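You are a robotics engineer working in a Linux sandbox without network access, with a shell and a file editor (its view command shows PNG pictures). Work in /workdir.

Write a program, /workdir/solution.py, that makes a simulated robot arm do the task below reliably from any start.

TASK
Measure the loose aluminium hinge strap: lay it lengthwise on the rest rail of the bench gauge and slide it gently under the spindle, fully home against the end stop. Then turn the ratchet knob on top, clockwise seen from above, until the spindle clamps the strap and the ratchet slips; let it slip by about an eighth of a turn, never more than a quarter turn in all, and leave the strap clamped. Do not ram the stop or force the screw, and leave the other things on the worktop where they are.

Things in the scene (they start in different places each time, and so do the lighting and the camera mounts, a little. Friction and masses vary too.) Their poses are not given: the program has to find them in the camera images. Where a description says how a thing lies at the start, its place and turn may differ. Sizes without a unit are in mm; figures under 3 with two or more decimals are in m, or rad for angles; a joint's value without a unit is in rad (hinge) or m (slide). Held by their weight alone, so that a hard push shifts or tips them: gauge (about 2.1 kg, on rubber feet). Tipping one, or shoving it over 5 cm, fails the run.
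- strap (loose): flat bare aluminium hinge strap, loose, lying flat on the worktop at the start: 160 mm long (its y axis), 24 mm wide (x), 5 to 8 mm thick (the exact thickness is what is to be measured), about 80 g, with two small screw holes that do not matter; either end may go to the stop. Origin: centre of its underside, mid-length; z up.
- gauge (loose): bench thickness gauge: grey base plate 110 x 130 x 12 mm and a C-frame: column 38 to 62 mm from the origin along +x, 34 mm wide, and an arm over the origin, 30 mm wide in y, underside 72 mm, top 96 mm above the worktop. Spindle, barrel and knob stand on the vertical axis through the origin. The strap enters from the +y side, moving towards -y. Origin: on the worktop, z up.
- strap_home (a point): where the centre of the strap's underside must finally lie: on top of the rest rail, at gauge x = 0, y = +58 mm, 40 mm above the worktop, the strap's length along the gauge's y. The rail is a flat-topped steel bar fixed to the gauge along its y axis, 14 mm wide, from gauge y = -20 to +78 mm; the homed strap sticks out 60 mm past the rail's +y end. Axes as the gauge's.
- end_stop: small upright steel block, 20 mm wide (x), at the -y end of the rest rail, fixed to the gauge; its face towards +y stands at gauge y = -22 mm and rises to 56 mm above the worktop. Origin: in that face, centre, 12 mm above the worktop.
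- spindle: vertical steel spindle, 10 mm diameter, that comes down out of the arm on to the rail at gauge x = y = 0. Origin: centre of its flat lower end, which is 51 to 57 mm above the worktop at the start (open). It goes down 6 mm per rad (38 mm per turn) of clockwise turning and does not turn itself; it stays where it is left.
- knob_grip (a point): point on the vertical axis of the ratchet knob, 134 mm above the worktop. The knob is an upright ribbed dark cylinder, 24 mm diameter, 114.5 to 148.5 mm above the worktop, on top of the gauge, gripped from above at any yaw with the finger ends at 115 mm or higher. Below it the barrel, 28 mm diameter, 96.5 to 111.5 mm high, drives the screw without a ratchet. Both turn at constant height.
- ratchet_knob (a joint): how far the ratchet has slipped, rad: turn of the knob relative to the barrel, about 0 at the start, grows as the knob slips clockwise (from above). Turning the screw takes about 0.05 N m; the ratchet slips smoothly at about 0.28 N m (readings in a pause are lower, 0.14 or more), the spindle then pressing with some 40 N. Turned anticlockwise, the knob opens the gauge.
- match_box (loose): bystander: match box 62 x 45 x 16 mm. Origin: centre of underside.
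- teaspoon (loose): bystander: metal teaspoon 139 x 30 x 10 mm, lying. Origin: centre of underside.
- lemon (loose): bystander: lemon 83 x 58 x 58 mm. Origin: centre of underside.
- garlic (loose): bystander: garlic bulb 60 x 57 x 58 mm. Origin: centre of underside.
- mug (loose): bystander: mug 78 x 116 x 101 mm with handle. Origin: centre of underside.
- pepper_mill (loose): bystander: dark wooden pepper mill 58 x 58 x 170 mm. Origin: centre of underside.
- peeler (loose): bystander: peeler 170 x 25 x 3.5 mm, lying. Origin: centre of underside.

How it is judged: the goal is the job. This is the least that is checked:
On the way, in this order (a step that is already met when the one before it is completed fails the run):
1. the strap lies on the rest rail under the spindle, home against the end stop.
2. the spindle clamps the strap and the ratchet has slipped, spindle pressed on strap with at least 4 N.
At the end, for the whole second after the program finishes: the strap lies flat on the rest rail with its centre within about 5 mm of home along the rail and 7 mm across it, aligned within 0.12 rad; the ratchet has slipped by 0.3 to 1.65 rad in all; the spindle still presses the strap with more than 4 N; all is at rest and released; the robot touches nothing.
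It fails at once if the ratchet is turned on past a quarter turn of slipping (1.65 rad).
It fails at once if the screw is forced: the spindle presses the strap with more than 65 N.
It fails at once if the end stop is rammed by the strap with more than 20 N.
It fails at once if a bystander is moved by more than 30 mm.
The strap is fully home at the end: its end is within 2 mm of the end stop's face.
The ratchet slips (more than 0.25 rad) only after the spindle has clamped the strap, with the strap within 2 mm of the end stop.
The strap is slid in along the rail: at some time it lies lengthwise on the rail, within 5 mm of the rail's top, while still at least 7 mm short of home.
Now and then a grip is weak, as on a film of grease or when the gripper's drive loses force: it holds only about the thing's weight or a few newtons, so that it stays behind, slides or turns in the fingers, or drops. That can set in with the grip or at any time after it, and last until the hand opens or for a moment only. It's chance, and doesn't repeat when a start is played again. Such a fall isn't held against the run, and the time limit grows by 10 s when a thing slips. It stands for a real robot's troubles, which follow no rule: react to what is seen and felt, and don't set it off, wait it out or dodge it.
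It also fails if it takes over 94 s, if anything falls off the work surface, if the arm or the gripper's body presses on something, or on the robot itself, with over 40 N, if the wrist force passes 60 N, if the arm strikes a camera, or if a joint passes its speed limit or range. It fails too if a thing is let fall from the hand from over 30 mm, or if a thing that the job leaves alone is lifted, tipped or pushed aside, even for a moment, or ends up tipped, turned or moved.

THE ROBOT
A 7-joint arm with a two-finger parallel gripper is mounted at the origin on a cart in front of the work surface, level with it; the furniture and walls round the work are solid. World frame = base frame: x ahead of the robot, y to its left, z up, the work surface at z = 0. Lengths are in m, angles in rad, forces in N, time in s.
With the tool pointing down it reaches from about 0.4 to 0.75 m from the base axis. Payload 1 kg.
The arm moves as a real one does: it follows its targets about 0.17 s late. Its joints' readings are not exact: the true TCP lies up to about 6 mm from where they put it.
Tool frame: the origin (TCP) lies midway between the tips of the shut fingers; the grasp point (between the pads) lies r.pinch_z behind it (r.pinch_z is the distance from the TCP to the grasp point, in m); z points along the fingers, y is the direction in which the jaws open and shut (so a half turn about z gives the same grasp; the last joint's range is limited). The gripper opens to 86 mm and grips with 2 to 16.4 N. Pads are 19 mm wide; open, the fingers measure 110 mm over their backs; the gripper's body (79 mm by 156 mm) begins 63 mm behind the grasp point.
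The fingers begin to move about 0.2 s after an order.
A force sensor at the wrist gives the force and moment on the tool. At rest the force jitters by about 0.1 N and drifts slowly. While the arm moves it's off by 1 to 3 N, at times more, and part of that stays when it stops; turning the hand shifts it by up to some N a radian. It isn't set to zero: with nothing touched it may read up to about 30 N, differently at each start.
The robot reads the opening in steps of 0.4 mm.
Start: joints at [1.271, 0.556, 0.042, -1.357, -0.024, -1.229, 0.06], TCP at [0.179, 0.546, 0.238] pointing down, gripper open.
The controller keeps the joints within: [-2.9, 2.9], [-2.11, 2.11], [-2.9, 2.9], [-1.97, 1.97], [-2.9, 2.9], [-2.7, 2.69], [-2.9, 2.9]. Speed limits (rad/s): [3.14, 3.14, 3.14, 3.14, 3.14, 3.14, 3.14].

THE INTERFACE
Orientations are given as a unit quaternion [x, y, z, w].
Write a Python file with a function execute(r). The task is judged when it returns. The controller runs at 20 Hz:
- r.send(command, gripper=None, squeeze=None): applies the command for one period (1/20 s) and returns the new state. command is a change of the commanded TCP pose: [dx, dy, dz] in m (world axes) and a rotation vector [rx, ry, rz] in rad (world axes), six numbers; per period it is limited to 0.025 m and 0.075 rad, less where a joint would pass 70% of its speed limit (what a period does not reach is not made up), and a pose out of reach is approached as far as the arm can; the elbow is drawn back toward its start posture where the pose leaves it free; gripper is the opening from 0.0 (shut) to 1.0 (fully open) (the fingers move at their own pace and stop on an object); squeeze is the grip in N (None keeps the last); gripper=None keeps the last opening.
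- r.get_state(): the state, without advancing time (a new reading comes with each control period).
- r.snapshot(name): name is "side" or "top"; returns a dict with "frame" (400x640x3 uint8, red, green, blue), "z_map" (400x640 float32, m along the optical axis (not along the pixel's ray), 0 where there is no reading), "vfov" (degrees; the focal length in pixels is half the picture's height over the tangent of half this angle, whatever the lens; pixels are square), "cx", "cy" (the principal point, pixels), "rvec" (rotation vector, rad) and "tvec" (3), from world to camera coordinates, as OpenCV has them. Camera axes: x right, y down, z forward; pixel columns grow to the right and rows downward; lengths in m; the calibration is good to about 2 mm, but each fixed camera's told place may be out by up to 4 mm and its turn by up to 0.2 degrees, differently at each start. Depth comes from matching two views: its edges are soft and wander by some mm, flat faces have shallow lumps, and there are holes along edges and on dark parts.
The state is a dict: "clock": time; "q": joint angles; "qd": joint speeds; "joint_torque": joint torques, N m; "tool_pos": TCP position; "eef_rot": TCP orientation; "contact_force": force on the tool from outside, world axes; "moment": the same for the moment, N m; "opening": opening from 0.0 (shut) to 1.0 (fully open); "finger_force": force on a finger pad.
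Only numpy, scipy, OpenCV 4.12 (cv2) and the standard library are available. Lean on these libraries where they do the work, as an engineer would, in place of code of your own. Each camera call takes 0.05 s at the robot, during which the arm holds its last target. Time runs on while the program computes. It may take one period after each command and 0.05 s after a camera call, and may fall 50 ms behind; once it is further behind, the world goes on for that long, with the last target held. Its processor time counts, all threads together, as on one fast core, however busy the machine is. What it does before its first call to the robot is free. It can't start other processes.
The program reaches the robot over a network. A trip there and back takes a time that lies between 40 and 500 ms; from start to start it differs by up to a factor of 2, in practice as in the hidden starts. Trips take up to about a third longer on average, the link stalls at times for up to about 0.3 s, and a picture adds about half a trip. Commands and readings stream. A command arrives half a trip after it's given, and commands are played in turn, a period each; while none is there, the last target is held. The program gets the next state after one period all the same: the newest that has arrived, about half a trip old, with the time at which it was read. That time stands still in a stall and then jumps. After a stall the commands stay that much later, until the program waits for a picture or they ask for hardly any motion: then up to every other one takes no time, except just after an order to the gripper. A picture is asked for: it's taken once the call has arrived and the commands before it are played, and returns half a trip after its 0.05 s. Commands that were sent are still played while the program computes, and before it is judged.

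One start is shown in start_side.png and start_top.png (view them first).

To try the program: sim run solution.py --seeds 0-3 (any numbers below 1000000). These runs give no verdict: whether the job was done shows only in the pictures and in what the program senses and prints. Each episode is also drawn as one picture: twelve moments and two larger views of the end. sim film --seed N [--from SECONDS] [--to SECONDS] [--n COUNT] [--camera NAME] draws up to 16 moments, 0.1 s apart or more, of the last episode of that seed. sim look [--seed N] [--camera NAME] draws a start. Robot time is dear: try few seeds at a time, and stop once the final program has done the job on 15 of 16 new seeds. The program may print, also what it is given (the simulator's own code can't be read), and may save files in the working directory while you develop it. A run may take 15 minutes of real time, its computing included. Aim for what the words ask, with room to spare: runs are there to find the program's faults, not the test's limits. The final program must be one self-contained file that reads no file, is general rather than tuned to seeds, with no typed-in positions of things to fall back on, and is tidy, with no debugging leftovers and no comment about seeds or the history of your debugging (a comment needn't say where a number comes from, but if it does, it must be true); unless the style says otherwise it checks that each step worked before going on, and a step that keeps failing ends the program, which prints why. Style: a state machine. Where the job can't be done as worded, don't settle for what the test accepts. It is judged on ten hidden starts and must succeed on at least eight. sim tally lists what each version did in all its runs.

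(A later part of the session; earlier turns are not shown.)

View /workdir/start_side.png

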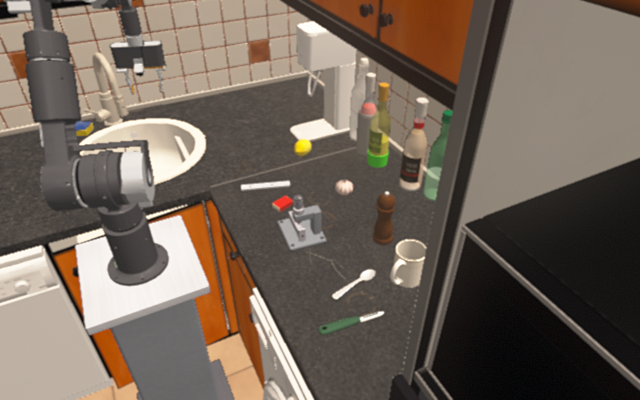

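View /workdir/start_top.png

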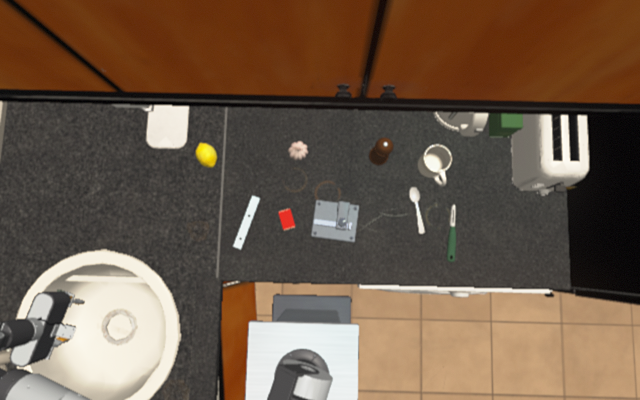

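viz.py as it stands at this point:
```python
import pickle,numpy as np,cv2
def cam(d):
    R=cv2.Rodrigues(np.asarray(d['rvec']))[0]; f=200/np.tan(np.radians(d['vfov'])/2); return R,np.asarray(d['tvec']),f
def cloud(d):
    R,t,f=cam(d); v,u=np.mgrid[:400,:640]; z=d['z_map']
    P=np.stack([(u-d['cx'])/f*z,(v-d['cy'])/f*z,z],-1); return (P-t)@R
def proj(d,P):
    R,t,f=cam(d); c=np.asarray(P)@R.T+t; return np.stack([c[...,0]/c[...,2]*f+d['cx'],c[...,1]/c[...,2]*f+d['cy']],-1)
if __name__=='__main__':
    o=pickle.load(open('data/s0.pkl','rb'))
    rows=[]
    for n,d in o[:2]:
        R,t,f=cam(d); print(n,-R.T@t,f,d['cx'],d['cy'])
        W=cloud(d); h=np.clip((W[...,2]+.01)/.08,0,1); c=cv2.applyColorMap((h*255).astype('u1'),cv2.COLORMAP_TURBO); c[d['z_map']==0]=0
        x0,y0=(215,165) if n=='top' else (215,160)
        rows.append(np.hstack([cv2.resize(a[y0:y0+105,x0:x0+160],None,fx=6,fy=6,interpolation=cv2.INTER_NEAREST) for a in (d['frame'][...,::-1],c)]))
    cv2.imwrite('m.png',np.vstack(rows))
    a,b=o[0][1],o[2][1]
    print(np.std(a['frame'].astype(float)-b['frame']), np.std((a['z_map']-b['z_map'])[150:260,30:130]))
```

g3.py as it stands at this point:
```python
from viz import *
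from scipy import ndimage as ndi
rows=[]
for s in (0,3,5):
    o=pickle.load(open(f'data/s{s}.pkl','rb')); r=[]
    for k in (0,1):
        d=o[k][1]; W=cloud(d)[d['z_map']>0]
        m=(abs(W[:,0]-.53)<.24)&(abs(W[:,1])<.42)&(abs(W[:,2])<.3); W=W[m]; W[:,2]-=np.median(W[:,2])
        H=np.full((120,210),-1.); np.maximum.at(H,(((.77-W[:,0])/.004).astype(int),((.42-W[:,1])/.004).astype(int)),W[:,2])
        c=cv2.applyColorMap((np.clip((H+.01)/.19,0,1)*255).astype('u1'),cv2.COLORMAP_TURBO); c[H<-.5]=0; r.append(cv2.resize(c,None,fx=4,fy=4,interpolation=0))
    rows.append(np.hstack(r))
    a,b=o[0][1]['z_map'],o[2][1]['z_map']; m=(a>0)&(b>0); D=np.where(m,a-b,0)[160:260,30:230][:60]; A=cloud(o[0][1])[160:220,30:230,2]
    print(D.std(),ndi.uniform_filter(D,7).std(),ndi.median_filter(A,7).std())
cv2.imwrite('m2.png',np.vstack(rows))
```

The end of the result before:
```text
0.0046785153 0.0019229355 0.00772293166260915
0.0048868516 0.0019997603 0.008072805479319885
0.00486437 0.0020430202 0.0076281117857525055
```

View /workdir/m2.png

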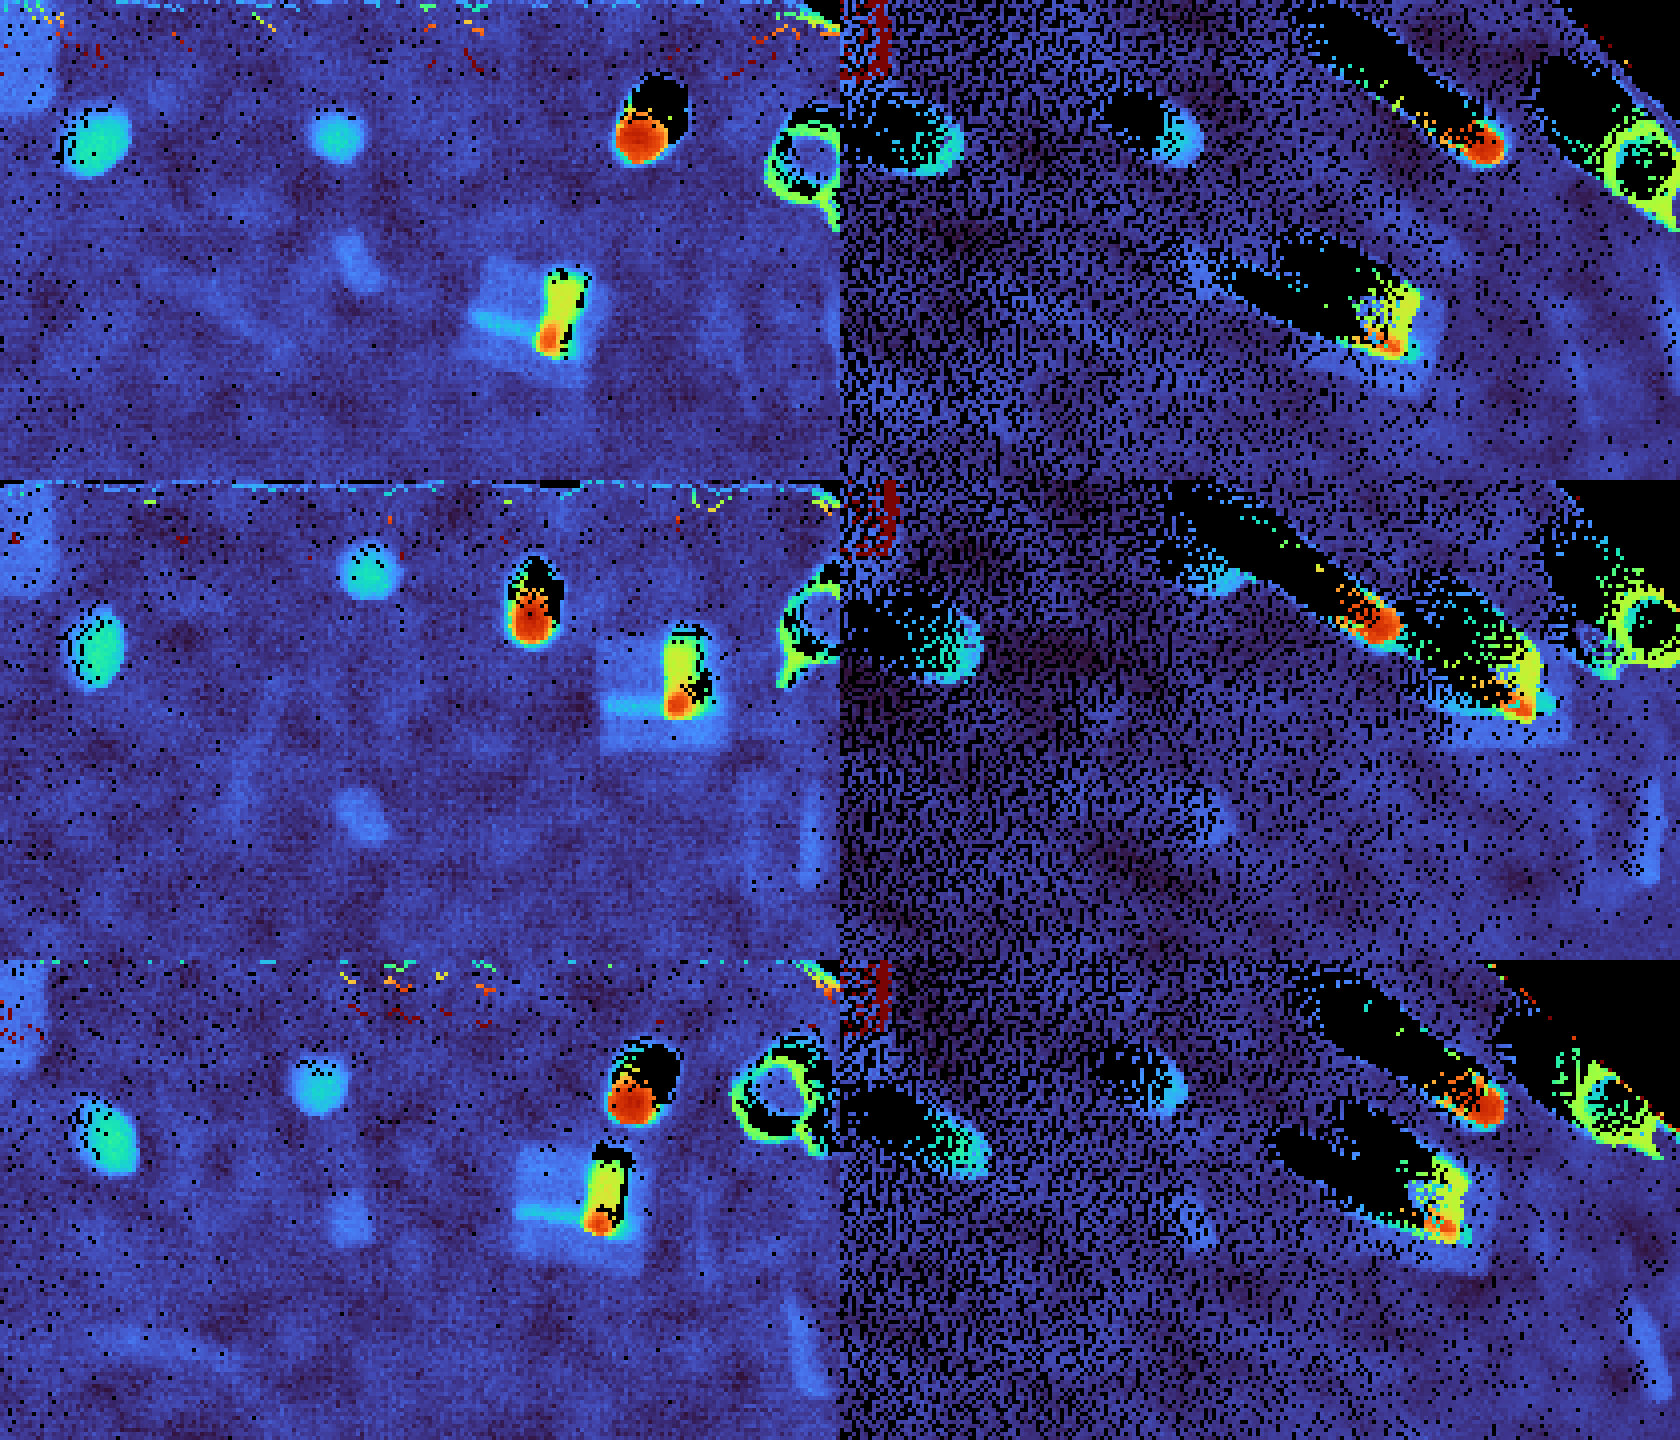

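```bash
cd /workdir; cat > g4.py <<'E'
from viz import *
np.set_printoptions(precision=3,suppress=True)
L,sh,o=pickle.load(open('data/e1_546.pkl','rb'))
for i in (2,3):
    d=sh[i][2]; p=sh[i][3]['tool_pos']; W=cloud(d)[d['z_map']>0]; print(p, sh[i][3]['q'])
    m=(np.hypot(*(W[:,:2]-p[:2]).T)<.11)&(W[:,0]<.63)
    for z in np.arange(.4,.66,.02):
        k=m&(W[:,2]>z)&(W[:,2]<z+.02)
        if k.sum()>5: print(i,round(z,2),k.sum(),np.percentile(W[k,0]-p[0],[90,98]))
for i in (0,1):
    d=sh[i][2]; W=cloud(d)[d['z_map']>0]; m=(abs(W[:,1]+.1)<.35)&(W[:,0]>.5)
    for z in np.arange(.44,.72,.02):
        k=m&(W[:,2]>z)&(W[:,2]<z+.02)
        if k.sum()>5: j=W[k,0].argmin(); print('cab',i,round(z,2),k.sum(),np.percentile(W[k,0],[1,10,50]),W[k][j])
E
python3 g4.py
```

```text
[ 0.548 -0.26   0.2  ] [-0.393  0.668 -0.021 -1.28   0.015 -1.193 -2.035]
2 0.4 39 [-0.004  0.051]
2 0.42 43 [0.047 0.065]
2 0.44 44 [-0.006  0.049]
2 0.46 51 [0.039 0.074]
2 0.48 72 [0.049 0.066]
2 0.5 214 [0.045 0.081]
2 0.52 1289 [0.062 0.081]
2 0.54 413 [0.08  0.081]
2 0.56 140 [-0.053 -0.044]
2 0.58 53 [0.045 0.076]
[ 0.548 -0.26   0.2  ] [-0.393  0.667 -0.019 -1.281  0.014 -1.192 -2.035]
3 0.4 158 [0.009 0.037]
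3 0.42 188 [0.006 0.03 ]
3 0.44 198 [0.013 0.04 ]
3 0.46 222 [0.007 0.022]
3 0.48 185 [0.008 0.022]
3 0.5 565 [0.078 0.08 ]
3 0.52 1225 [0.078 0.08 ]
3 0.54 449 [0.078 0.081]
3 0.56 121 [-0.063 -0.056]
3 0.6 8 [0.071 0.073]
cab 0 0.46 59 [0.639 0.64  0.641] [ 0.639 -0.105  0.474]
cab 0 0.48 90 [0.633 0.634 0.637] [0.633 0.155 0.497]
cab 0 0.5 237 [0.629 0.63  0.632] [0.628 0.184 0.515]
cab 0 0.52 973 [0.625 0.627 0.629] [ 0.625 -0.262  0.539]
cab 0 0.54 2731 [0.626 0.63  0.637] [ 0.625 -0.091  0.558]
cab 0 0.56 1218 [0.625 0.637 0.64 ] [ 0.621 -0.165  0.579]
cab 0 0.58 1450 [0.62  0.637 0.64 ] [ 0.618 -0.163  0.596]
cab 0 0.6 1840 [0.616 0.63  0.64 ] [ 0.615 -0.157  0.617]
cab 0 0.62 1780 [0.619 0.638 0.64 ] [ 0.615 -0.167  0.62 ]
cab 0 0.64 1822 [0.636 0.639 0.641] [0.636 0.116 0.654]
cab 0 0.66 1906 [0.636 0.639 0.641] [0.635 0.121 0.66 ]
cab 0 0.68 2008 [0.637 0.639 0.641] [0.635 0.116 0.683]
cab 0 0.7 2215 [0.637 0.639 0.64 ] [0.636 0.227 0.707]
cab 1 0.46 10 [0.669 0.671 0.677] [ 0.669 -0.336  0.478]
cab 1 0.48 90 [0.637 0.639 0.645] [0.636 0.222 0.5  ]
cab 1 0.5 607 [0.621 0.625 0.628] [ 0.619 -0.444  0.516]
cab 1 0.52 1479 [0.619 0.623 0.626] [ 0.612 -0.445  0.53 ]
cab 1 0.54 1749 [0.624 0.629 0.638] [ 0.606 -0.45   0.542]
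cab 1 0.56 1424 [0.634 0.637 0.639] [ 0.624 -0.437  0.576]
cab 1 0.58 1282 [0.62  0.634 0.638] [ 0.614 -0.447  0.581]
cab 1 0.6 1399 [0.613 0.624 0.638] [ 0.611 -0.088  0.615]
cab 1 0.62 1196 [0.631 0.635 0.637] [ 0.614 -0.446  0.621]
cab 1 0.64 1068 [0.632 0.636 0.638] [ 0.61  -0.45   0.653]
cab 1 0.66 845 [0.633 0.636 0.637] [ 0.611 -0.448  0.664]
cab 1 0.68 619 [0.624 0.636 0.638] [ 0.611 -0.45   0.685]
cab 1 0.7 235 [0.631 0.636 0.639] [ 0.614 -0.447  0.701]
```

```bash
cd /workdir; cat > solution.py <<'E'
"""Measure a hinge strap in a bench thickness gauge.

The top camera finds the gauge and the strap. Camera and arm disagree by more
than the rail is wide, so the knob is located by touch, which ties the two
together; heights and the end stop are found by touch as well. The job runs as
a state machine: each state checks its own result and names the next state.

Lengths are in m, angles in rad, forces in N. The hand always points down; its
yaw is the heading of the tool's x axis, and the jaws close across that heading.
"""
from collections import Counter, deque, namedtuple

import cv2
import numpy as np
from scipy import ndimage
from scipy.optimize import least_squares
from scipy.spatial.transform import Rotation

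# Gauge, in its own frame.
PLATE_HALF = np.array([0.055, 0.065])
PLATE_CENTRE = np.array([0.012, 0.018])  # measured in the camera pictures
PLATE_TOP = 0.012
RAIL_TOP = 0.040
RAIL_END = 0.078
HOME_Y = 0.058
KNOB_WIDTH = 0.0242                      # as the lightly shut jaws read it
KNOB_GRIP_Z = 0.124                      # finger ends, well above the barrel

# Strap; its own x axis is taken along its length here.
STRAP_HALF = np.array([0.080, 0.012])
STRAP_THICKNESS = 0.0065                 # middle of its range

# Robot.
PERIOD = 0.05
JAW_SPAN = 0.086
FIRM, LIGHT, FEATHER = 16.4, 3.5, 2.0    # grips
WRIST_RANGE = 2.7                        # used part of the last joint's range
HOVER_Z = 0.166                          # over the knob, wrist under the wall cabinet
STRAP_JAWS, KNOB_JAWS = 0.042, 0.060     # openings for the approach

# Places of the strap's centre along the gauge's y axis.
STAGE_Y = 0.125                          # leading end clear of the whole C-frame
ENTRY_Y = 0.094                          # leading end just short of the spindle
SUPPORTED_Y = 0.071                      # the rail carries it from here on
OVERRUN = 0.008                          # how far past home the stop is felt for
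HOME_GAP = 0.0012                        # largest gap to the stop that is accepted

# Ratchet.
SLIP_WANTED = np.pi / 4
SLIP_TORQUE = 0.18                       # between turning (0.05) and slipping (0.28)
TURN_RATE = 0.6

# A flat thing: centre (x, y), heading, height of its top at the centre, and
# the rise of that top per unit length along the heading.
Pose = namedtuple("Pose", "xy yaw top slope", defaults=(0.0, 0.0))


class Failure(Exception):
    """A step cannot be done; the message says why."""


def rot2(angle):
    c, s = np.cos(angle), np.sin(angle)
    return np.array([[c, -s], [s, c]])


def heading(angle):
    return rot2(angle)[:, 0]


def azimuth(xy):
    return np.arctan2(xy[1], xy[0])


def wrap(angle, period=2 * np.pi):
    return (angle + period / 2) % period - period / 2


def to_world(pose, local):
    return np.asarray(local) @ rot2(pose.yaw).T + pose.xy


def to_local(pose, xy):
    return (np.asarray(xy) - pose.xy) @ rot2(pose.yaw)


def grid(xs, ys):
    return np.stack(np.meshgrid(xs, ys, indexing="ij"), axis=-1)


# --------------------------------------------------------------------- vision

class View:
    """One picture of the top camera, with heights taken from the worktop."""

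    def __init__(self, shot):
        self.rot = cv2.Rodrigues(np.asarray(shot["rvec"], float))[0]
        self.eye = -self.rot.T @ np.ravel(shot["tvec"])
        rows, cols = shot["z_map"].shape
        self.focal = rows / 2 / np.tan(np.radians(shot["vfov"]) / 2)
        self.centre = np.array([shot["cx"], shot["cy"]])
        # The darkest channel: bare metal is bright in it, coloured things are not.
        self.grey = shot["frame"].min(axis=2).astype(np.float32)
        pixels = grid(np.arange(rows), np.arange(cols))[..., ::-1]
        self.rays = np.dstack([(pixels - self.centre) / self.focal, np.ones((rows, cols))]) @ self.rot
        depth = cv2.medianBlur(np.asarray(shot["z_map"], np.float32), 3)
        self.points = self.eye + self.rays * depth[..., None]
        self.in_reach = (depth > 0) & within_reach(self.points[..., :2])
        worktop = self.in_reach & (np.abs(self.points[..., 2]) < 0.025)
        self.points[..., 2] -= np.median(self.points[worktop, 2])
        self.height = self.points[..., 2].astype(np.float32)
        self.worktop_grey = float(np.median(self.grey[worktop]))

    def on_plane(self, mask, z):
        """Where the rays of the masked pixels meet the plane at height z."""
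        rays = self.rays[mask]
        return self.eye[:2] + rays[:, :2] * ((z - self.eye[2]) / rays[:, 2:])

    def sample(self, image, xy, z):
        """Values of an image at a two-dimensional array of world points."""
        cam = (np.dstack([xy, np.broadcast_to(z, xy.shape[:2])]) - self.eye) @ self.rot.T
        uv = (cam[..., :2] / cam[..., 2:] * self.focal + self.centre).astype(np.float32)
        return cv2.remap(image, uv, None, cv2.INTER_LINEAR)


def within_reach(xy):
    radius = np.hypot(xy[..., 0], xy[..., 1])
    return (radius > 0.30) & (radius < 0.80) & (xy[..., 0] > 0.2)


def fit_outline(view, pose, half, keep=None):
    """Refine the pose of a bright rectangle from its edges, to a fraction of a pixel.

    keep selects the outline's points to use. A common outward shift of all
    edges takes up the glare. Returns None if the edges do not fit.
    """
    points, normals = [], []
    for axis in (0, 1):
        span = half[1 - axis] - 0.005
        for normal in np.eye(2)[axis] * [[1], [-1]]:
            for s in np.linspace(-span, span, int(span / 0.0012)):
                points.append(normal * half + np.eye(2)[1 - axis] * s)
                normals.append(normal)
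    points, normals = np.array(points), np.array(normals)
    if keep is not None:
        points, normals = points[keep(points)], normals[keep(points)]
    lever = points[:, 0] * normals[:, 1] - points[:, 1] * normals[:, 0]
    design = np.c_[normals, lever, np.ones(len(points))]
    across, step = np.linspace(-0.007, 0.007, 29, retstep=True)
    local = points[:, None] + normals[:, None] * across[:, None]
    for _ in range(4):
        profile = view.sample(view.grey, to_world(pose, local), pose.top + pose.slope * local[..., 0])
        inner, outer = profile[:, :3].mean(axis=1), profile[:, -3:].mean(axis=1)
        clear = inner - outer > 20
        if clear.mean() < 0.4:
            return None
        fill = (profile - outer[:, None])[clear] / (inner - outer)[clear, None]
        edge = (fill.sum(axis=1) - len(across) / 2) * step
        fit = least_squares(lambda x: design[clear] @ x - edge, np.zeros(4), jac=lambda x: design[clear],
                            loss="cauchy", f_scale=0.0005, max_nfev=15)
        pose = pose._replace(xy=to_world(pose, fit.x[:2]), yaw=pose.yaw + fit.x[2])
    return pose if np.median(np.abs(fit.fun)) < 0.001 and abs(fit.x[3]) < 0.0025 else None


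def refine_gauge(view, gauge):
    """The gauge's pose from the edges of its base plate, or None."""
    plate = fit_outline(view, Pose(to_world(gauge, PLATE_CENTRE), gauge.yaw, PLATE_TOP), PLATE_HALF)
    return plate and Pose(to_world(plate, -PLATE_CENTRE), plate.yaw)


def gauge_mismatch(view, gauge):
    """Mean error of the heights seen at the knob, arm, rail and plate of a supposed gauge."""
    marks = np.array([[[0, 0, 0.148], [0.03, 0, 0.096], [0.05, 0, 0.096], [0, 0.04, RAIL_TOP],
                       [0, 0.065, RAIL_TOP], [0.04, 0.06, PLATE_TOP], [-0.03, 0.05, PLATE_TOP]]])
    seen = view.sample(view.height, to_world(gauge, marks[..., :2]), marks[..., 2])
    return np.minimum(np.abs(seen - marks[..., 2]), 0.08).mean()


def find_gauge(view):
    """The broad bright patch whose relief is that of the gauge, or None."""
    bright = (view.grey > view.worktop_grey + 25).astype(np.uint8)
    bright = cv2.morphologyEx(bright, cv2.MORPH_OPEN, np.ones((3, 3), np.uint8))
    solid = ndimage.binary_fill_holes(bright).astype(np.uint8)
    solid = cv2.morphologyEx(solid, cv2.MORPH_OPEN, cv2.getStructuringElement(cv2.MORPH_ELLIPSE, (11, 11)))
    count, labels = cv2.connectedComponents(solid)
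    guesses = []
    for label in range(1, count):
        outline = view.on_plane(labels == label, PLATE_TOP).astype(np.float32)
        centre, size, degrees = cv2.minAreaRect(outline)
        if 0.09 < min(size) and max(size) < 0.17 and within_reach(np.array(centre)):
            for quarter in range(4):
                plate = Pose(np.array(centre), wrap(np.radians(degrees + 90 * quarter)))
                guesses.append(Pose(to_world(plate, -PLATE_CENTRE), plate.yaw))
    for guess in sorted(guesses, key=lambda g: gauge_mismatch(view, g))[:2]:
        gauge = refine_gauge(view, guess)
        if gauge and gauge_mismatch(view, gauge) < 0.02:
            return gauge
    return None


def find_strap(view, background):
    """The best strap-shaped patch that stands out from the background, or None.

    background is the grey picture without the strap, or one grey value.
    """
    cell = 0.003
    evidence = np.clip((np.abs(view.grey - background) - 15) / 35, 0, 1).astype(np.float32)
    barred = (view.height > 0.085) | (view.height < -0.03) | ~view.in_reach
    inside = np.where(barred, 0, evidence).astype(np.float32)
    beside = np.where(view.height < -0.03, 1, evidence).astype(np.float32)
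    cells = grid(np.arange(0.2, 0.8, cell), np.arange(-0.6, 0.6, cell))
    inside, beside = (view.sample(image, cells, STRAP_THICKNESS) for image in (inside, beside))
    window = grid(*[np.arange(-32, 33) * cell] * 2)
    best_score, best = 0.0, None
    for yaw in np.arange(0, np.pi, np.pi / 36):
        along, across = np.abs(window @ rot2(yaw)).transpose(2, 0, 1)
        core = (along < 0.078) & (across < 0.010)
        flanks = (along < 0.078) & (across > 0.016) & (across < 0.024)
        ends = (along > 0.084) & (along < 0.093) & (across < 0.010)
        score = (cv2.filter2D(inside, -1, core / core.sum())
                 - cv2.filter2D(beside, -1, flanks / flanks.sum() + 0.25 * ends / ends.sum()))
        peak = np.unravel_index(score.argmax(), score.shape)
        if score[peak] > best_score:
            best_score, best = score[peak], Pose(cells[peak], yaw, STRAP_THICKNESS)
    return best if best_score > 0.5 else None


def measure_lie(view, strap):
    """The strap's pose with the height and slope that the depth picture gives it."""
    local = grid(np.linspace(-0.06, 0.06, 25), np.linspace(-0.004, 0.004, 3))
    along = local[..., 0].ravel()
    seen = view.sample(view.height, to_world(strap, local), strap.top).ravel()
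    top, slope = least_squares(lambda x: x[0] + x[1] * along - seen, [np.median(seen), 0.0],
                               loss="cauchy", f_scale=0.004).x
    xy = view.eye[:2] + (strap.xy - view.eye[:2]) * (view.eye[2] - top) / (view.eye[2] - strap.top)
    return Pose(xy, strap.yaw, top, slope)


def find_strap_on_rail(view, background, gauge):
    """The strap's pose if it lies level along the rail, else None.

    Only the part that overhangs the base plate is used: the rest is hidden or
    hardly differs from the rail.
    """
    top = RAIL_TOP + STRAP_THICKNESS
    local = grid(np.arange(-0.03, 0.0301, 0.001), np.arange(0.092, 0.19, 0.001))
    cells = to_world(gauge, local)
    covered = view.sample(view.grey - background, cells, top) > 40
    rows = np.flatnonzero(covered.sum(axis=0) > 15)
    if len(rows) < 20:
        return None
    if abs(np.median(view.sample(view.height, cells, top)[covered]) - top) > 0.014:
        return None
    x, y = local[covered, 0].mean(), local[0, rows[-1], 1] - STRAP_HALF[0]
    guess = Pose(to_world(gauge, [x, y]), gauge.yaw + np.pi / 2, top)
    strap = fit_outline(view, guess, STRAP_HALF, keep=lambda p: p[:, 0] + y > 0.094)
    if strap is None:
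        return None
    x, y = to_local(gauge, strap.xy)
    return strap if abs(x) < 0.008 and y < RAIL_END + 0.002 else None


def clearance(obstacles, xy, z, yaw):
    """Least horizontal distance of the hand and its strap from the obstacle points."""
    local = np.abs(to_local(Pose(xy, yaw), obstacles[:, :2]))
    # Half length along x, half length along y, radius, and lowest point over the finger ends.
    capsules = ((0.070, 0.0, 0.015, -0.015),   # strap
                (0.0, 0.054, 0.025, 0.060),    # the gripper's body
                (0.038, 0.0, 0.018, 0.055))    # the bracket on its side
    least = np.inf
    for half_x, half_y, radius, bottom in capsules:
        outside = np.maximum(local[obstacles[:, 2] > z + bottom] - [half_x, half_y], 0)
        least = min(least, np.linalg.norm(outside, axis=1).min(initial=np.inf) - radius)
    return least


# ------------------------------------------------------------------------ arm

class Arm:
    """Keeps the commanded pose and the latest readings."""

    def __init__(self, robot):
        self.robot = robot
        self.state = robot.get_state()
        self.recent = deque([self.state], maxlen=8)
        self.stale = 0
        self.pos = np.array(self.state["tool_pos"])
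        self.rot = Rotation.from_quat(self.state["eef_rot"])
        self.yaw = azimuth(self.rot.as_matrix()[:, 0])
        self.wrist_offset = self.state["q"][6] + self.yaw - azimuth(self.pos)
        self.force_zero = np.array(self.state["contact_force"])

    @property
    def clock(self):
        return self.state["clock"]

    @property
    def tcp(self):
        return np.array(self.state["tool_pos"])

    @property
    def true_yaw(self):
        return self.yaw + wrap(azimuth(Rotation.from_quat(self.state["eef_rot"]).as_matrix()[:, 0]) - self.yaw)

    @property
    def jaws(self):
        return self.state["opening"] * JAW_SPAN

    @property
    def force(self):
        return self.mean("contact_force", 2) - self.force_zero

    @property
    def stalled(self):
        """True while the link brings no new readings: feeling its way must pause."""
        return self.stale >= 2

    def mean(self, key, count):
        return np.mean([state[key] for state in list(self.recent)[-count:]], axis=0)

    def tare(self):
        self.force_zero = self.mean("contact_force", 5)

    def wrist_angle(self, xy, yaw):
        """Roughly the last joint's angle with the hand at xy and yaw."""
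        return azimuth(xy) - yaw + self.wrist_offset

    def step(self, pos=None, yaw=None, jaws=None, squeeze=None):
        pos = self.pos if pos is None else np.array(pos, float)
        yaw = self.yaw if yaw is None else yaw
        rot = Rotation.from_euler("xz", [np.pi, yaw])
        state = self.robot.send(np.r_[pos - self.pos, (rot * self.rot.inv()).as_rotvec()],
                                gripper=None if jaws is None else jaws / JAW_SPAN, squeeze=squeeze)
        self.stale = 0 if state["clock"] > self.clock else self.stale + 1
        if not self.stale:
            self.recent.append(state)
        self.state, self.pos, self.yaw, self.rot = state, pos, yaw, rot

    def move(self, xy=None, z=None, yaw=None, speed=0.38, stop=None):
        """Straight move with speed ramps. False if stop() cut it short."""
        start, start_yaw = self.pos, self.yaw
        goal = np.r_[start[:2] if xy is None else xy, start[2] if z is None else z]
        turn = 0.0 if yaw is None else yaw - start_yaw
        wrist_turn = azimuth(goal) - azimuth(start) - turn
        distance = np.linalg.norm(goal - start)
        cruise = max(distance / speed, np.sqrt(distance / 1.2), abs(turn) / 1.35, abs(wrist_turn) / 1.7, PERIOD)
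        ramp = min(cruise, 0.3)
        times = np.arange(PERIOD / 2, cruise + ramp, PERIOD)
        progress = np.cumsum(np.minimum(np.minimum(times, cruise + ramp - times), ramp))
        for share in progress / progress[-1]:
            if stop is not None and stop():
                return False
            self.step(start + share * (goal - start), start_yaw + share * turn)
        return True

    def creep(self, direction, speed, distance, stop):
        """Feel along a direction. True if stop() came before the distance was used up."""
        while distance > 0:
            if stop():
                return True
            advance = 0.0 if self.stalled else speed * PERIOD
            self.step(self.pos + advance * np.asarray(direction))
            distance -= advance
        return self.wait(0.4, stop)

    def wait(self, seconds, until=None):
        """Hold still. True if until() came true in that time."""
        end = self.clock + seconds
        while self.clock < end:
            if until is not None and until():
                return True
            self.step()
        return False

    def arrive(self, tolerance=0.002):
        """Wait until the readings have caught up with the command."""
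        return self.wait(1.2, lambda: np.linalg.norm(self.tcp - self.pos) < tolerance
                         and abs(self.true_yaw - self.yaw) < 0.015)

    def adopt_readings(self):
        """After a straight descent: let the command's x and y mean what the readings say."""
        self.pos = np.r_[self.mean("tool_pos", 5)[:2], self.pos[2]]

    def shut(self, squeeze):
        """Shut the jaws until they rest on something, or on each other; returns the opening."""
        before = self.jaws

        def resting():
            openings = [state["opening"] for state in list(self.recent)[-3:]]
            return self.jaws < before - 0.002 and np.ptp(openings) * JAW_SPAN < 0.0009

        self.step(jaws=0.0, squeeze=squeeze)
        self.wait(2.0, resting)
        return self.jaws

    def open(self, jaws):
        self.step(jaws=jaws, squeeze=FIRM)
        if not self.wait(2.0, lambda: self.jaws > jaws - 0.004):
            raise Failure("the gripper does not open")

    def look(self):
        view = View(self.robot.snapshot("top"))
        self.step()
        return view


# -------------------------------------------------------------- state machine

DOWN = np.array([0.0, 0.0, -1.0])


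class Job:
    """The states are methods; each returns the next one, or None at the end."""

    MAX_VISITS = 5

    def __init__(self, robot):
        self.arm = Arm(robot)
        self.gauge = None          # its pose as the arm knows it
        self.gauge_seen = None     # its pose as the camera sees it
        self.strap = None          # as the camera last saw it
        self.free_spot = None      # where the strap lay at the start
        self.background = None     # grey picture without strap and arm
        self.obstacles = None      # points of everything that stands on the worktop
        self.worktop_z = 0.0       # height at which the finger ends touch the worktop
        self.grip_height = 0.0     # of the finger ends over the held strap's underside
        self.slip = 0.0            # of the ratchet so far

    def run(self):
        state, visits = self.survey, Counter()
        try:
            while state is not None:
                visits[state.__name__] += 1
                if visits[state.__name__] > self.MAX_VISITS:
                    raise Failure(f"step '{state.__name__}' keeps failing")
                print(f"{self.arm.clock:5.1f} s  {state.__name__}")
                state = state()
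        except Failure as failure:
            print(f"Stopped: {failure}.")
        else:
            print(f"Done: the strap is clamped and the ratchet slipped by {self.slip:.2f} rad.")

    # ---- helpers

    @property
    def rail_yaw(self):
        """Jaws across the rail, the hand's bracket turned away from the knob."""
        return self.gauge.yaw - np.pi / 2

    @property
    def inward(self):
        return np.r_[heading(self.rail_yaw), 0.0]

    def seen_to_arm(self, xy):
        return xy + self.gauge.xy - self.gauge_seen.xy

    def rail_point(self, y):
        return to_world(self.gauge, [0.0, y])

    def rail_y(self):
        return to_local(self.gauge, self.arm.pos[:2])[1]

    def lost(self):
        return abs(self.arm.jaws - 2 * STRAP_HALF[1]) > 0.004

    def touched(self):
        return self.arm.state["finger_force"] > 0.05 or self.arm.force[2] > 2.5

    def bumped(self):
        return np.linalg.norm(self.arm.force) > 7.0

    def grasp_yaw(self, xy, yaw):
        """Of the two yaws that grasp a strap, the reachable one nearer to the rail's."""
        options = [y for y in yaw + np.pi * np.arange(-3, 3) if abs(self.arm.wrist_angle(xy, y)) < WRIST_RANGE]
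        return min(options, key=lambda y: abs(y - self.rail_yaw))

    def travel(self, xy, yaw, jaws):
        """Take the empty hand to a place, above everything."""
        self.arm.step(jaws=jaws)
        if self.arm.pos[2] < HOVER_Z - 0.001:
            self.arm.move(z=HOVER_Z)
        self.arm.move(xy, HOVER_Z, yaw)

    def lower_round(self, z, what):
        """Lower the open hand round something."""
        arm = self.arm
        arm.tare()
        if not arm.move(z=z, speed=0.15, stop=self.bumped):
            arm.move(z=HOVER_Z)
            raise Failure(f"the hand struck something on its way down to the {what}")
        arm.arrive(0.003)

    def plan_carry(self, goals, yaw):
        """The lowest height, and the first of the goals, with a clear straight way."""
        arm = self.arm
        lowest = max(RAIL_TOP + 0.016, arm.pos[2] - self.worktop_z)

        def room(xy, z):
            way = [(arm.pos[:2] + s * (xy - arm.pos[:2]), z, arm.yaw + s * (yaw - arm.yaw))
                   for s in np.linspace(0.05, 1, 20)]
            return min(clearance(self.obstacles, *pose) for pose in way + [(xy, RAIL_TOP + 0.016, yaw)])

        plans = [(xy, z) for z in (lowest, max(lowest, 0.085), HOVER_Z) for xy in goals]
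        for xy, z in plans:
            if room(xy, z) > 0.015:
                return xy, z + self.worktop_z
        xy, z = max(plans, key=lambda plan: room(*plan))
        if room(xy, z) < 0.0:
            raise Failure("there is no clear way to carry the strap")
        return xy, z + self.worktop_z

    def carry(self, goals, yaw):
        """Carry the strap to one of the goals. False if it was lost on the way."""
        xy, z = self.plan_carry([self.arm_to_seen(goal) for goal in goals] and goals, yaw)
        return (self.arm.move(z=z, speed=0.15, stop=self.lost)
                and self.arm.move(xy, yaw=yaw, speed=0.25, stop=self.lost))

    def feel_knob(self):
        """Pinch the knob and centre the hand on it along the jaws; returns the correction."""
        arm = self.arm
        arm.tare()
        excess = arm.shut(FEATHER) - KNOB_WIDTH
        if not -0.003 < excess < 0.030:
            arm.open(KNOB_JAWS)
            raise Failure("the knob is not where the camera saw it")
        # With one finger touching, the knob lies half the excess towards that finger.
        across = heading(arm.yaw + np.pi / 2)
        side = np.sign(arm.force[:2] @ across)
        correction = (arm.tcp[:2] - self.gauge.xy) @ across + side * max(excess, 0.0) / 2
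        self.gauge = self.gauge._replace(xy=self.gauge.xy + correction * across)
        arm.open(KNOB_JAWS)
        return correction

    # ---- states

    def survey(self):
        view = self.arm.look()
        gauge, strap = find_gauge(view), find_strap(view, view.worktop_grey)
        strap = strap and fit_outline(view, strap, STRAP_HALF)
        if gauge is None or strap is None:
            print(f"The {'gauge' if gauge is None else 'strap'} is not to be seen.")
            return self.survey
        self.gauge = self.gauge_seen = gauge
        self.strap = self.free_spot = strap
        on_strap = np.all(np.abs(to_local(strap, view.points[..., :2])) < STRAP_HALF + 0.008, axis=-1)
        self.background = np.where(on_strap, view.worktop_grey, view.grey).astype(np.float32)
        standing = view.in_reach & (view.height > 0.025) & (view.height < 0.3)
        self.obstacles = view.points[ndimage.binary_opening(standing, np.ones((3, 3)))]
        return self.locate_knob

    def locate_knob(self):
        arm = self.arm
        self.travel(self.gauge.xy, self.gauge.yaw, KNOB_JAWS)
        arm.arrive(0.006)
        self.lower_round(KNOB_GRIP_Z + 0.003, "knob")
        arm.adopt_readings()
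        self.feel_knob()
        arm.move(self.gauge.xy, yaw=self.rail_yaw)
        arm.arrive(0.003)
        if abs(self.feel_knob()) > 0.009:
            return self.locate_knob  # the first pinch met the knob with the pads' edges only
        self.obstacles[:, :2] = self.seen_to_arm(self.obstacles[:, :2])
        return self.approach_strap

    def approach_strap(self):
        xy = self.seen_to_arm(self.strap.xy)
        self.travel(xy, self.grasp_yaw(xy, self.strap.yaw), STRAP_JAWS)
        underside = self.worktop_z + self.strap.top - STRAP_THICKNESS
        self.lower_round(underside + 0.010 + 0.01 * abs(self.strap.slope), "strap")
        return self.grip_flat if self.strap.top < STRAP_THICKNESS + 0.001 else self.grip_propped

    def grip_flat(self):
        """Grip the strap on the worktop, the finger ends all but touching that."""
        arm = self.arm
        arm.tare()
        if not arm.creep(DOWN, 0.008, arm.pos[2] - self.worktop_z + 0.009, self.touched):
            raise Failure("the worktop is not felt beside the strap")
        touch_z = arm.tcp[2]
        arm.adopt_readings()
        arm.step(np.r_[arm.pos[:2], touch_z + 0.0005])
        arm.wait(0.9, lambda: arm.state["finger_force"] < 0.3)
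        arm.shut(FIRM)
        if self.lost():
            return self.find_again
        self.worktop_z, self.grip_height = touch_z, max(arm.tcp[2] - touch_z, 0.0)
        return self.carry_to_gauge

    def grip_propped(self):
        """Grip a strap that has fallen on to something."""
        arm = self.arm
        arm.tare()
        deepest = self.worktop_z + self.strap.top - STRAP_THICKNESS - 0.008
        if arm.creep(DOWN, 0.010, arm.pos[2] - deepest, self.touched):
            arm.step(np.r_[arm.pos[:2], arm.tcp[2] + 0.001])
            arm.wait(0.9, lambda: arm.state["finger_force"] < 0.3)
        arm.shut(FIRM)
        return self.find_again if self.lost() else self.put_back

    def carry_to_gauge(self):
        goals = [to_world(self.gauge, [x, STAGE_Y]) for x in (0.0, -0.04, -0.08)]
        return self.lay_on_rail if self.carry(goals, self.rail_yaw) else self.find_again

    def lay_on_rail(self):
        """Bring the leading end up to the spindle and lower the strap until the rail is felt."""
        arm = self.arm
        level = self.worktop_z + RAIL_TOP + self.grip_height

        def trouble():
            return self.lost() or np.linalg.norm(arm.force) > 4.0

        arm.move(z=level + 0.014, speed=0.15, stop=self.lost)
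        arm.tare()
        if not (arm.move(self.rail_point(ENTRY_Y), level + 0.010, speed=0.08, stop=trouble)
                and arm.move(z=level + 0.004, stop=trouble)):
            return self.back_out
        arm.arrive()
        arm.tare()
        felt = arm.creep(DOWN, 0.003, 0.007, lambda: self.lost() or arm.force[2] > 1.0)
        if self.lost() or not felt:
            return self.back_out
        arm.step(np.r_[arm.pos[:2], arm.tcp[2] + 0.0002])
        return self.slide_under

    def slide_under(self):
        """Slide the strap under the spindle, until the rail can carry it."""
        arm = self.arm
        blocked = arm.creep(self.inward, 0.012, self.rail_y() - SUPPORTED_Y,
                            lambda: self.lost() or -arm.force @ self.inward > 3.0)
        return self.back_out if blocked else self.slide_home

    def slide_home(self):
        """Slide on to the stop, in a grip so light that it gives before the stop is rammed."""
        arm = self.arm
        arm.step(jaws=0.0, squeeze=LIGHT)
        if arm.creep(self.inward, 0.007, self.rail_y() - self.grip_y + OVERRUN,
                     lambda: self.lost() or -arm.force @ self.inward > 3.0):
            arm.step(np.r_[arm.tcp[:2], arm.pos[2]])
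        arm.open(STRAP_JAWS)
        return self.find_again

    def back_out(self):
        """The strap is not as it should be in the hand: take it out of the gauge."""
        arm = self.arm
        if not self.lost():
            arm.move(self.rail_point(STAGE_Y), arm.pos[2] + 0.002, speed=0.06, stop=self.lost)
        return self.find_again if self.lost() else self.put_back

    def put_back(self):
        """Set the strap down where it lay at the start, so that it can be gripped level again."""
        arm = self.arm
        if to_local(self.gauge, arm.pos[:2])[1] < STAGE_Y - 0.001:
            arm.move(arm.pos[:2] - 0.02 * self.inward[:2], arm.pos[2] + 0.005, speed=0.08, stop=self.lost)
        xy = self.seen_to_arm(self.free_spot.xy)
        if not self.carry([xy], self.grasp_yaw(xy, self.free_spot.yaw)):
            return self.find_again
        arm.tare()
        arm.move(z=self.worktop_z + 0.03, speed=0.1, stop=self.bumped)
        arm.step(jaws=0.0, squeeze=LIGHT)
        arm.move(z=self.worktop_z + 0.010, speed=0.04, stop=self.bumped)
        arm.arrive(0.003)
        if self.lost():
            return self.find_again
        arm.open(STRAP_JAWS)
        return self.grip_flat

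    def find_again(self):
        """Swing the arm out of the camera's way and see where the strap is."""
        arm = self.arm
        arm.open(STRAP_JAWS)
        aside = max(azimuth(arm.pos), azimuth(self.rail_point(STAGE_Y))) + 0.55
        self.travel(0.5 * heading(min(aside, 1.25)), self.gauge.yaw, STRAP_JAWS)
        arm.arrive(0.03)
        view = arm.look()
        gauge = refine_gauge(view, self.gauge_seen)
        if gauge is not None and np.linalg.norm(gauge.xy - self.gauge_seen.xy) > 0.0015:
            self.gauge, self.gauge_seen = Pose(self.seen_to_arm(gauge.xy), gauge.yaw), gauge

        strap = find_strap_on_rail(view, self.background, self.gauge_seen)
        if strap is not None:
            self.strap = strap
            x, y = to_local(self.gauge_seen, strap.xy)
            skew = wrap(strap.yaw - self.rail_yaw, np.pi)
            print(f"On the rail: {1e3 * (y - HOME_Y):.1f} mm from the stop, "
                  f"{1e3 * x:.1f} mm off its middle, {skew:.3f} rad askew.")
            home = y - HOME_Y < HOME_GAP and abs(x) < 0.004 and abs(skew) < 0.06
            return self.grip_knob if home else self.grip_on_rail

        strap = find_strap(view, self.background)
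        if strap is None:
            print("The strap is not to be seen.")
            return self.find_again
        lie = measure_lie(view, strap)
        if lie.top > STRAP_THICKNESS + 0.006 or abs(lie.slope) > 0.1:
            strap = lie
        self.strap = fit_outline(view, strap, STRAP_HALF) or strap
        return self.approach_strap

    def grip_on_rail(self):
        """Take hold of a strap that lies on the rail short of home or askew."""
        arm = self.arm
        y = to_local(self.gauge_seen, self.strap.xy)[1]
        self.travel(self.rail_point(y + 0.010), self.rail_yaw, STRAP_JAWS)
        self.lower_round(self.worktop_z + RAIL_TOP - 0.002, "rail")
        arm.shut(LIGHT)
        arm.tare()
        self.grip_y = HOME_Y + 0.010
        return self.find_again if self.lost() else self.slide_home

    def grip_knob(self):
        """Grip the knob, with the wrist wound back for the clockwise turn."""
        arm = self.arm
        yaw = arm.wrist_angle(self.gauge.xy, 0.0) + 0.9
        if np.linalg.norm(arm.pos[:2] - self.gauge.xy) > 0.01:
            self.travel(self.gauge.xy, yaw, KNOB_JAWS)
            arm.arrive(0.006)
            self.lower_round(self.worktop_z + KNOB_GRIP_Z, "knob")
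        else:
            arm.move(self.gauge.xy, yaw=yaw)
        arm.arrive()
        arm.tare()
        self.torque_zero = arm.mean("moment", 5)[2]
        if abs(arm.shut(FIRM) - KNOB_WIDTH) > 0.003:
            arm.open(KNOB_JAWS)
            return self.grip_knob
        return self.turn_knob

    def turn_knob(self):
        """Turn clockwise, counting as slip the angle turned against the ratchet's torque."""
        arm = self.arm
        centre, last_yaw = arm.pos, arm.true_yaw
        give = np.array([0.0003, 0.0003, 0.0001])  # m/N, so that the hand floats on the knob
        idle = 0.0
        while idle < 0.6:
            slipping = arm.state["moment"][2] - self.torque_zero > SLIP_TORQUE
            if slipping:
                self.slip += last_yaw - arm.true_yaw
            last_yaw = arm.true_yaw
            under_way = arm.true_yaw - arm.yaw
            left = min(SLIP_WANTED - self.slip - under_way, WRIST_RANGE - arm.wrist_angle(centre, arm.yaw))
            advance = 0.0 if arm.stalled else np.clip(left, 0.0, TURN_RATE * PERIOD)
            idle = 0.0 if advance > 0.003 else idle + PERIOD
            offset = np.clip(arm.tcp + give * arm.force - centre, -0.003, 0.003)
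            arm.step(centre + offset, arm.yaw - advance)
        arm.open(KNOB_JAWS)
        return self.withdraw if self.slip > 0.75 * SLIP_WANTED else self.grip_knob

    def withdraw(self):
        arm = self.arm
        arm.move(self.gauge.xy, HOVER_Z, speed=0.15)
        arm.move(self.gauge.xy - 0.04 * heading(azimuth(self.gauge.xy)), HOVER_Z + 0.01)
        arm.arrive(0.003)
        return None


def execute(r):
    Job(r).run()
E
python3 - <<'E'
s=open('/workdir/solution.py').read()
s=s.replace("[self.arm_to_seen(goal) for goal in goals] and goals","goals")
s=s.replace("        self.slip = 0.0            # of","        self.grip_y = HOME_Y       # where along the rail the hand is when the strap is home\n        self.torque_zero = 0.0     # reading about the vertical with the hand free\n        self.slip = 0.0            # of")
s=s.replace("        self.worktop_z, self.grip_height = touch_z, max(arm.tcp[2] - touch_z, 0.0)\n","        self.worktop_z, self.grip_height, self.grip_y = touch_z, max(arm.tcp[2] - touch_z, 0.0), HOME_Y\n")
open('/workdir/solution.py','w').write(s)
E
cat > harness.py <<'E'

# ---- development harness
import pickle as _pk, os as _os, builtins as _b
_exec = execute
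FAULT = None
class _R:
    def __init__(s, r): s.r=r; s.log=[]; s.shots=[]; s.tag=''; s.t0=0; s.job=None; s.n=Counter(); s.fault=None
    def get_state(s): return s.r.get_state()
    def snapshot(s,n):
        d=s.r.snapshot(n); s.shots.append((s.tag,d)); return d
    def send(s,c,gripper=None,squeeze=None):
        if FAULT: c,gripper,squeeze=FAULT(s,c,gripper,squeeze)
        st=s.r.send(c,gripper=gripper,squeeze=squeeze); a=s.job.arm
        s.log.append(dict(st,cmd=a.pos+c[:3],cyaw=a.yaw+c[5],tag=s.tag,f=a.force,slip=s.job.slip)); return st
def execute(r):
    global print
    w=_R(r)
    def print(m):
        _b.print(m)
        if ' s  ' in m: w.tag=m.split()[-1]; w.t0=len(w.log); w.n[w.tag]+=1
    j=w.job=Job(w)
    try: j.run()
    finally:
        k='data/r_%05d.pkl'%int(abs(w.shots[0][1]['tvec'][0])*1e6)
        _b.print(k,'gauge',j.gauge.xy.round(4),round(j.gauge.yaw,2),'cam->arm mm',((j.gauge.xy-j.gauge_seen.xy)*1e3).round(1),'z %.1f h %.1f'%(j.worktop_z*1e3,j.grip_height*1e3))
        _pk.dump((w.log,w.shots,dict(gauge=tuple(j.gauge),seen=tuple(j.gauge_seen),z=j.worktop_z)),open(k,'wb'))
E
cat > t_vis.py <<'E'
from solution import *
import pickle,time
for s in range(6):
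    d=pickle.load(open(f'data/s{s}.pkl','rb'))[0][1]
    t=time.process_time(); v=View(d); t1=time.process_time(); g=find_gauge(v); t2=time.process_time(); st=find_strap(v,v.worktop_grey); t3=time.process_time(); f=fit_outline(v,st,STRAP_HALF)
    print(g[:2],gauge_mismatch(v,g),st[:2],f[:2],measure_lie(v,f)[2:],np.diff([t,t1,t2,t3]).round(2))
E
python3 t_vis.py
```

```text
(array([ 0.4317556, -0.1281105]), np.float64(-0.29038153395756516)) 0.002412265445504869 (array([0.467, 0.207]), np.float64(1.0471975511965976)) (array([0.46592742, 0.20647357]), np.float64(1.070612405129468)) (np.float64(0.0052570619166290794), np.float64(-0.02686180564842581)) [1.21 0.09 2.7 ]
(array([ 0.48591312, -0.03878533]), np.float64(0.2699885961621872)) 0.0032519262007304614 (array([0.392, 0.273]), np.float64(1.7453292519943295)) (array([0.3912424 , 0.27426849]), np.float64(1.7535321020096266)) (np.float64(0.004942094283892776), np.float64(-0.011987969195295487)) [1.68 0.05 2.66]
(array([ 0.38771745, -0.2633857 ]), np.float64(-0.24345692910743857)) 0.004230578869581223 (array([0.404, 0.183]), np.float64(1.7453292519943295)) (array([0.40435678, 0.18293039]), np.float64(1.7258672877939232)) (np.float64(0.005909900545952299), np.float64(-0.007851480915168607)) [0.59 0.07 2.01]
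(array([ 0.54689901, -0.25987972]), np.float64(0.04988587461304093)) 0.003224941260048323 (array([0.506, 0.168]), np.float64(2.792526803190927)) (array([0.50587828, 0.16824544]), np.float64(2.8025515186109686)) (np.float64(0.0051478298363651625), np.float64(0.0531660241268719)) [0.6  0.05 1.9 ]
(array([ 0.48254538, -0.1716406 ]), np.float64(-0.2526669759578481)) 0.003555991536804607 (array([0.446, 0.108]), np.float64(2.5307274153917776)) (array([0.44488494, 0.10802717]), np.float64(2.530809591261861)) (np.float64(0.007121374357933488), np.float64(0.012501513502348717)) [0.07 0.08 2.44]
(array([ 0.50711706, -0.1779457 ]), np.float64(-0.1325435988821836)) 0.0021148676414574886 (array([0.383, 0.258]), np.float64(1.3962634015954636)) (array([0.38312612, 0.25656885]), np.float64(1.3872318204214567)) (np.float64(0.008440064316509054), np.float64(0.013379835542814997)) [0.66 0.05 2.63]
```

```bash
cd /workdir; python3 - <<'E'
s=open('solution.py').read()
a=s.index("    window = grid(*[np"); b=s.index("def measure_lie")
s=s[:a]+'''    inside, beside = (np.pad(cv2.blur(image, (2, 2)), 35) for image in (inside, beside))
    centres = np.flatnonzero(cv2.blur(inside, (5, 5)) > 0.4)
    if len(centres) == 0:
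        return None

    def mean_at(image, local, yaw):
        offsets = np.rint(apply(rot2(yaw), local) / cell).astype(int).reshape(-1, 2)
        return image.ravel()[centres[:, None] + offsets[:, 0] * image.shape[1] + offsets[:, 1]].mean(axis=1)

    along = np.linspace(-0.075, 0.075, 11)
    core, flanks = grid(along, [-0.008, 0.0, 0.008]), grid(along, [-0.020, 0.020])
    ends = grid([-0.091, -0.086, 0.086, 0.091], [0.0])
    yaws = np.arange(0, np.pi, np.pi / 36)
    score = np.array([mean_at(inside, core, yaw) - mean_at(beside, flanks, yaw) - 0.25 * mean_at(beside, ends, yaw)
                      for yaw in yaws])
    turn, best = np.unravel_index(score.argmax(), score.shape)
    row, col = np.unravel_index(centres[best], inside.shape)
    if score[turn, best] < 0.5:
        return None
    return Pose(cells[0, 0] + (np.array([row, col]) - 35.5) * cell, yaws[turn], STRAP_THICKNESS)


'''+s[b:]
s=s.replace('''def to_world(pose, local):
    return np.asarray(local) @ rot2(pose.yaw).T + pose.xy''','''def apply(matrix, vectors):
    """matrix times each vector; einsum keeps to one thread, and processor time counts."""
    return np.einsum("ij,...j->...i", matrix, vectors)


def to_world(pose, local):
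    return apply(rot2(pose.yaw), local) + pose.xy''')
s=s.replace("(np.asarray(xy) - pose.xy) @ rot2(pose.yaw)","apply(rot2(-pose.yaw), xy - pose.xy)")
s=s.replace("np.dstack([(pixels - self.centre) / self.focal, np.ones((rows, cols))]) @ self.rot","apply(self.rot.T, np.dstack([(pixels - self.centre) / self.focal, np.ones((rows, cols))]))")
s=s.replace("(np.dstack([xy, np.broadcast_to(z, xy.shape[:2])]) - self.eye) @ self.rot.T","apply(self.rot, np.dstack([xy, np.broadcast_to(z, xy.shape[:2])]) - self.eye)")
s=s.replace("def execute(r):\n","def execute(r):\n    cv2.setNumThreads(1)\n")
open('solution.py','w').write(s)
h=open('harness.py').read().replace("    global print\n","    global print\n    cv2.setNumThreads(1)\n"); open('harness.py','w').write(h)
E
sed -i 's/^import pickle,time/import pickle,time; cv2.setNumThreads(1)/' t_vis.py; python3 t_vis.py; cat solution.py harness.py > dev.py; sim run dev.py --seeds 0,3
```

```text
(array([ 0.4317556, -0.1281105]), np.float64(-0.29038153395756516)) 0.002412265445504869 (array([0.4655, 0.2055]), np.float64(1.0471975511965976)) (array([0.4659275 , 0.20647286]), np.float64(1.0706030056017586)) (np.float64(0.005256612987259292), np.float64(-0.0268742653897623)) [0.71 0.06 0.16]
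(array([ 0.48591312, -0.03878533]), np.float64(0.2699885961621872)) 0.0032519262007304614 (array([0.3905, 0.2745]), np.float64(1.7453292519943295)) (array([0.3912424 , 0.27426864]), np.float64(1.7535352894544283)) (np.float64(0.004941558845718571), np.float64(-0.011994087845561451)) [1.99 0.04 0.12]
(array([ 0.38771745, -0.2633857 ]), np.float64(-0.24345692910743857)) 0.004230578869581223 (array([0.4025, 0.1845]), np.float64(1.7453292519943295)) (array([0.40435642, 0.18293111]), np.float64(1.7258706716367807)) (np.float64(0.005909900545952299), np.float64(-0.007851480915168607)) [0.05 0.04 0.13]
(array([ 0.54689901, -0.25987972]), np.float64(0.04988587461304093)) 0.003224941260048323 (array([0.5045, 0.1695]), np.float64(2.792526803190927)) (array([0.50587801, 0.168246  ]), np.float64(2.8025430575288084)) (np.float64(0.005147787031614882), np.float64(0.053168635528674416)) [0.72 0.04 0.12]
(array([ 0.48254538, -0.1716406 ]), np.float64(-0.2526669759578481)) 0.003555991536804607 (array([0.4445, 0.1095]), np.float64(2.5307274153917776)) (array([0.44488432, 0.10802731]), np.float64(2.5308138054702747)) (np.float64(0.007121140157382976), np.float64(0.012505086627327541)) [0.06 0.05 0.14]
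(array([ 0.50711706, -0.1779457 ]), np.float64(-0.1325435988821836)) 0.0021148676414574886 (array([0.3845, 0.2565]), np.float64(1.3962634015954636)) (array([0.383126  , 0.25656679]), np.float64(1.3872336048560487)) (np.float64(0.008440308221674315), np.float64(0.013388833494781894)) [0.37 0.04 0.14]
seed 0: stopped at 94.01 s: out of time (94.01 s, 1.86 s of it while the program computed)
  peaks (forces smoothed over 0.04 s; joint_speed as a share of its limit): {'wrist_N': 22.07, 'joint_speed': 0.37}
  printed:
      0.0 s  survey
      1.7 s  locate_knob
     10.6 s  approach_strap
     13.9 s  grip_flat
     17.2 s  carry_to_gauge
     19.0 s  lay_on_rail
     22.4 s  slide_under
     24.0 s  back_out
     25.1 s  put_back
     29.0 s  grip_flat
     32.9 s  carry_to_gauge
     34.7 s  lay_on_rail
     38.1 s  slide_under
     40.5 s  slide_home
     43.8 s  find_again
     47.2 s  approach_strap
     50.1 s  grip_propped
     53.1 s  put_back
     59.4 s  grip_flat
     62.8 s  carry_to_gauge
     64.5 s  lay_on_rail
     69.5 s  back_out
     70.3 s  put_back
     73.9 s  grip_flat
     77.4 s  carry_to_gauge
     79.2 s  lay_on_rail
     84.1 s  back_out
     84.9 s  put_back
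     88.8 s  grip_flat
     92.6 s  carry_to_gauge
    data/r_54744.pkl gauge [ 0.4296 -0.1323] -0.29 cam->arm mm [-2.2 -4.2] z 1.2 h 0.0
seed 3: ran (43.72 s, 1.99 s of it while the program computed)
  peaks (forces smoothed over 0.04 s; joint_speed as a share of its limit): {'wrist_N': 17.8, 'joint_speed': 0.39}
  printed:
      0.0 s  survey
      2.0 s  locate_knob
     10.8 s  approach_strap
     14.3 s  grip_flat
     17.9 s  carry_to_gauge
     20.0 s  lay_on_rail
     23.8 s  slide_under
     26.2 s  slide_home
     29.2 s  find_again
    On the rail: 0.2 mm from the stop, 0.6 mm off its middle, 0.013 rad askew.
     32.4 s  grip_knob
     35.9 s  turn_knob
     40.6 s  withdraw
    Done: the strap is clamped and the ratchet slipped by 0.77 rad.
    data/r_56616.pkl gauge [ 0.5466 -0.2611] 0.05 cam->arm mm [-0.3 -1.2] z 1.1 h 0.0
seed 0 drawn, picture: /workdir/pics/film_9_0.png
seed 3 drawn, picture: /workdir/pics/film_9_3.png
2 run
```

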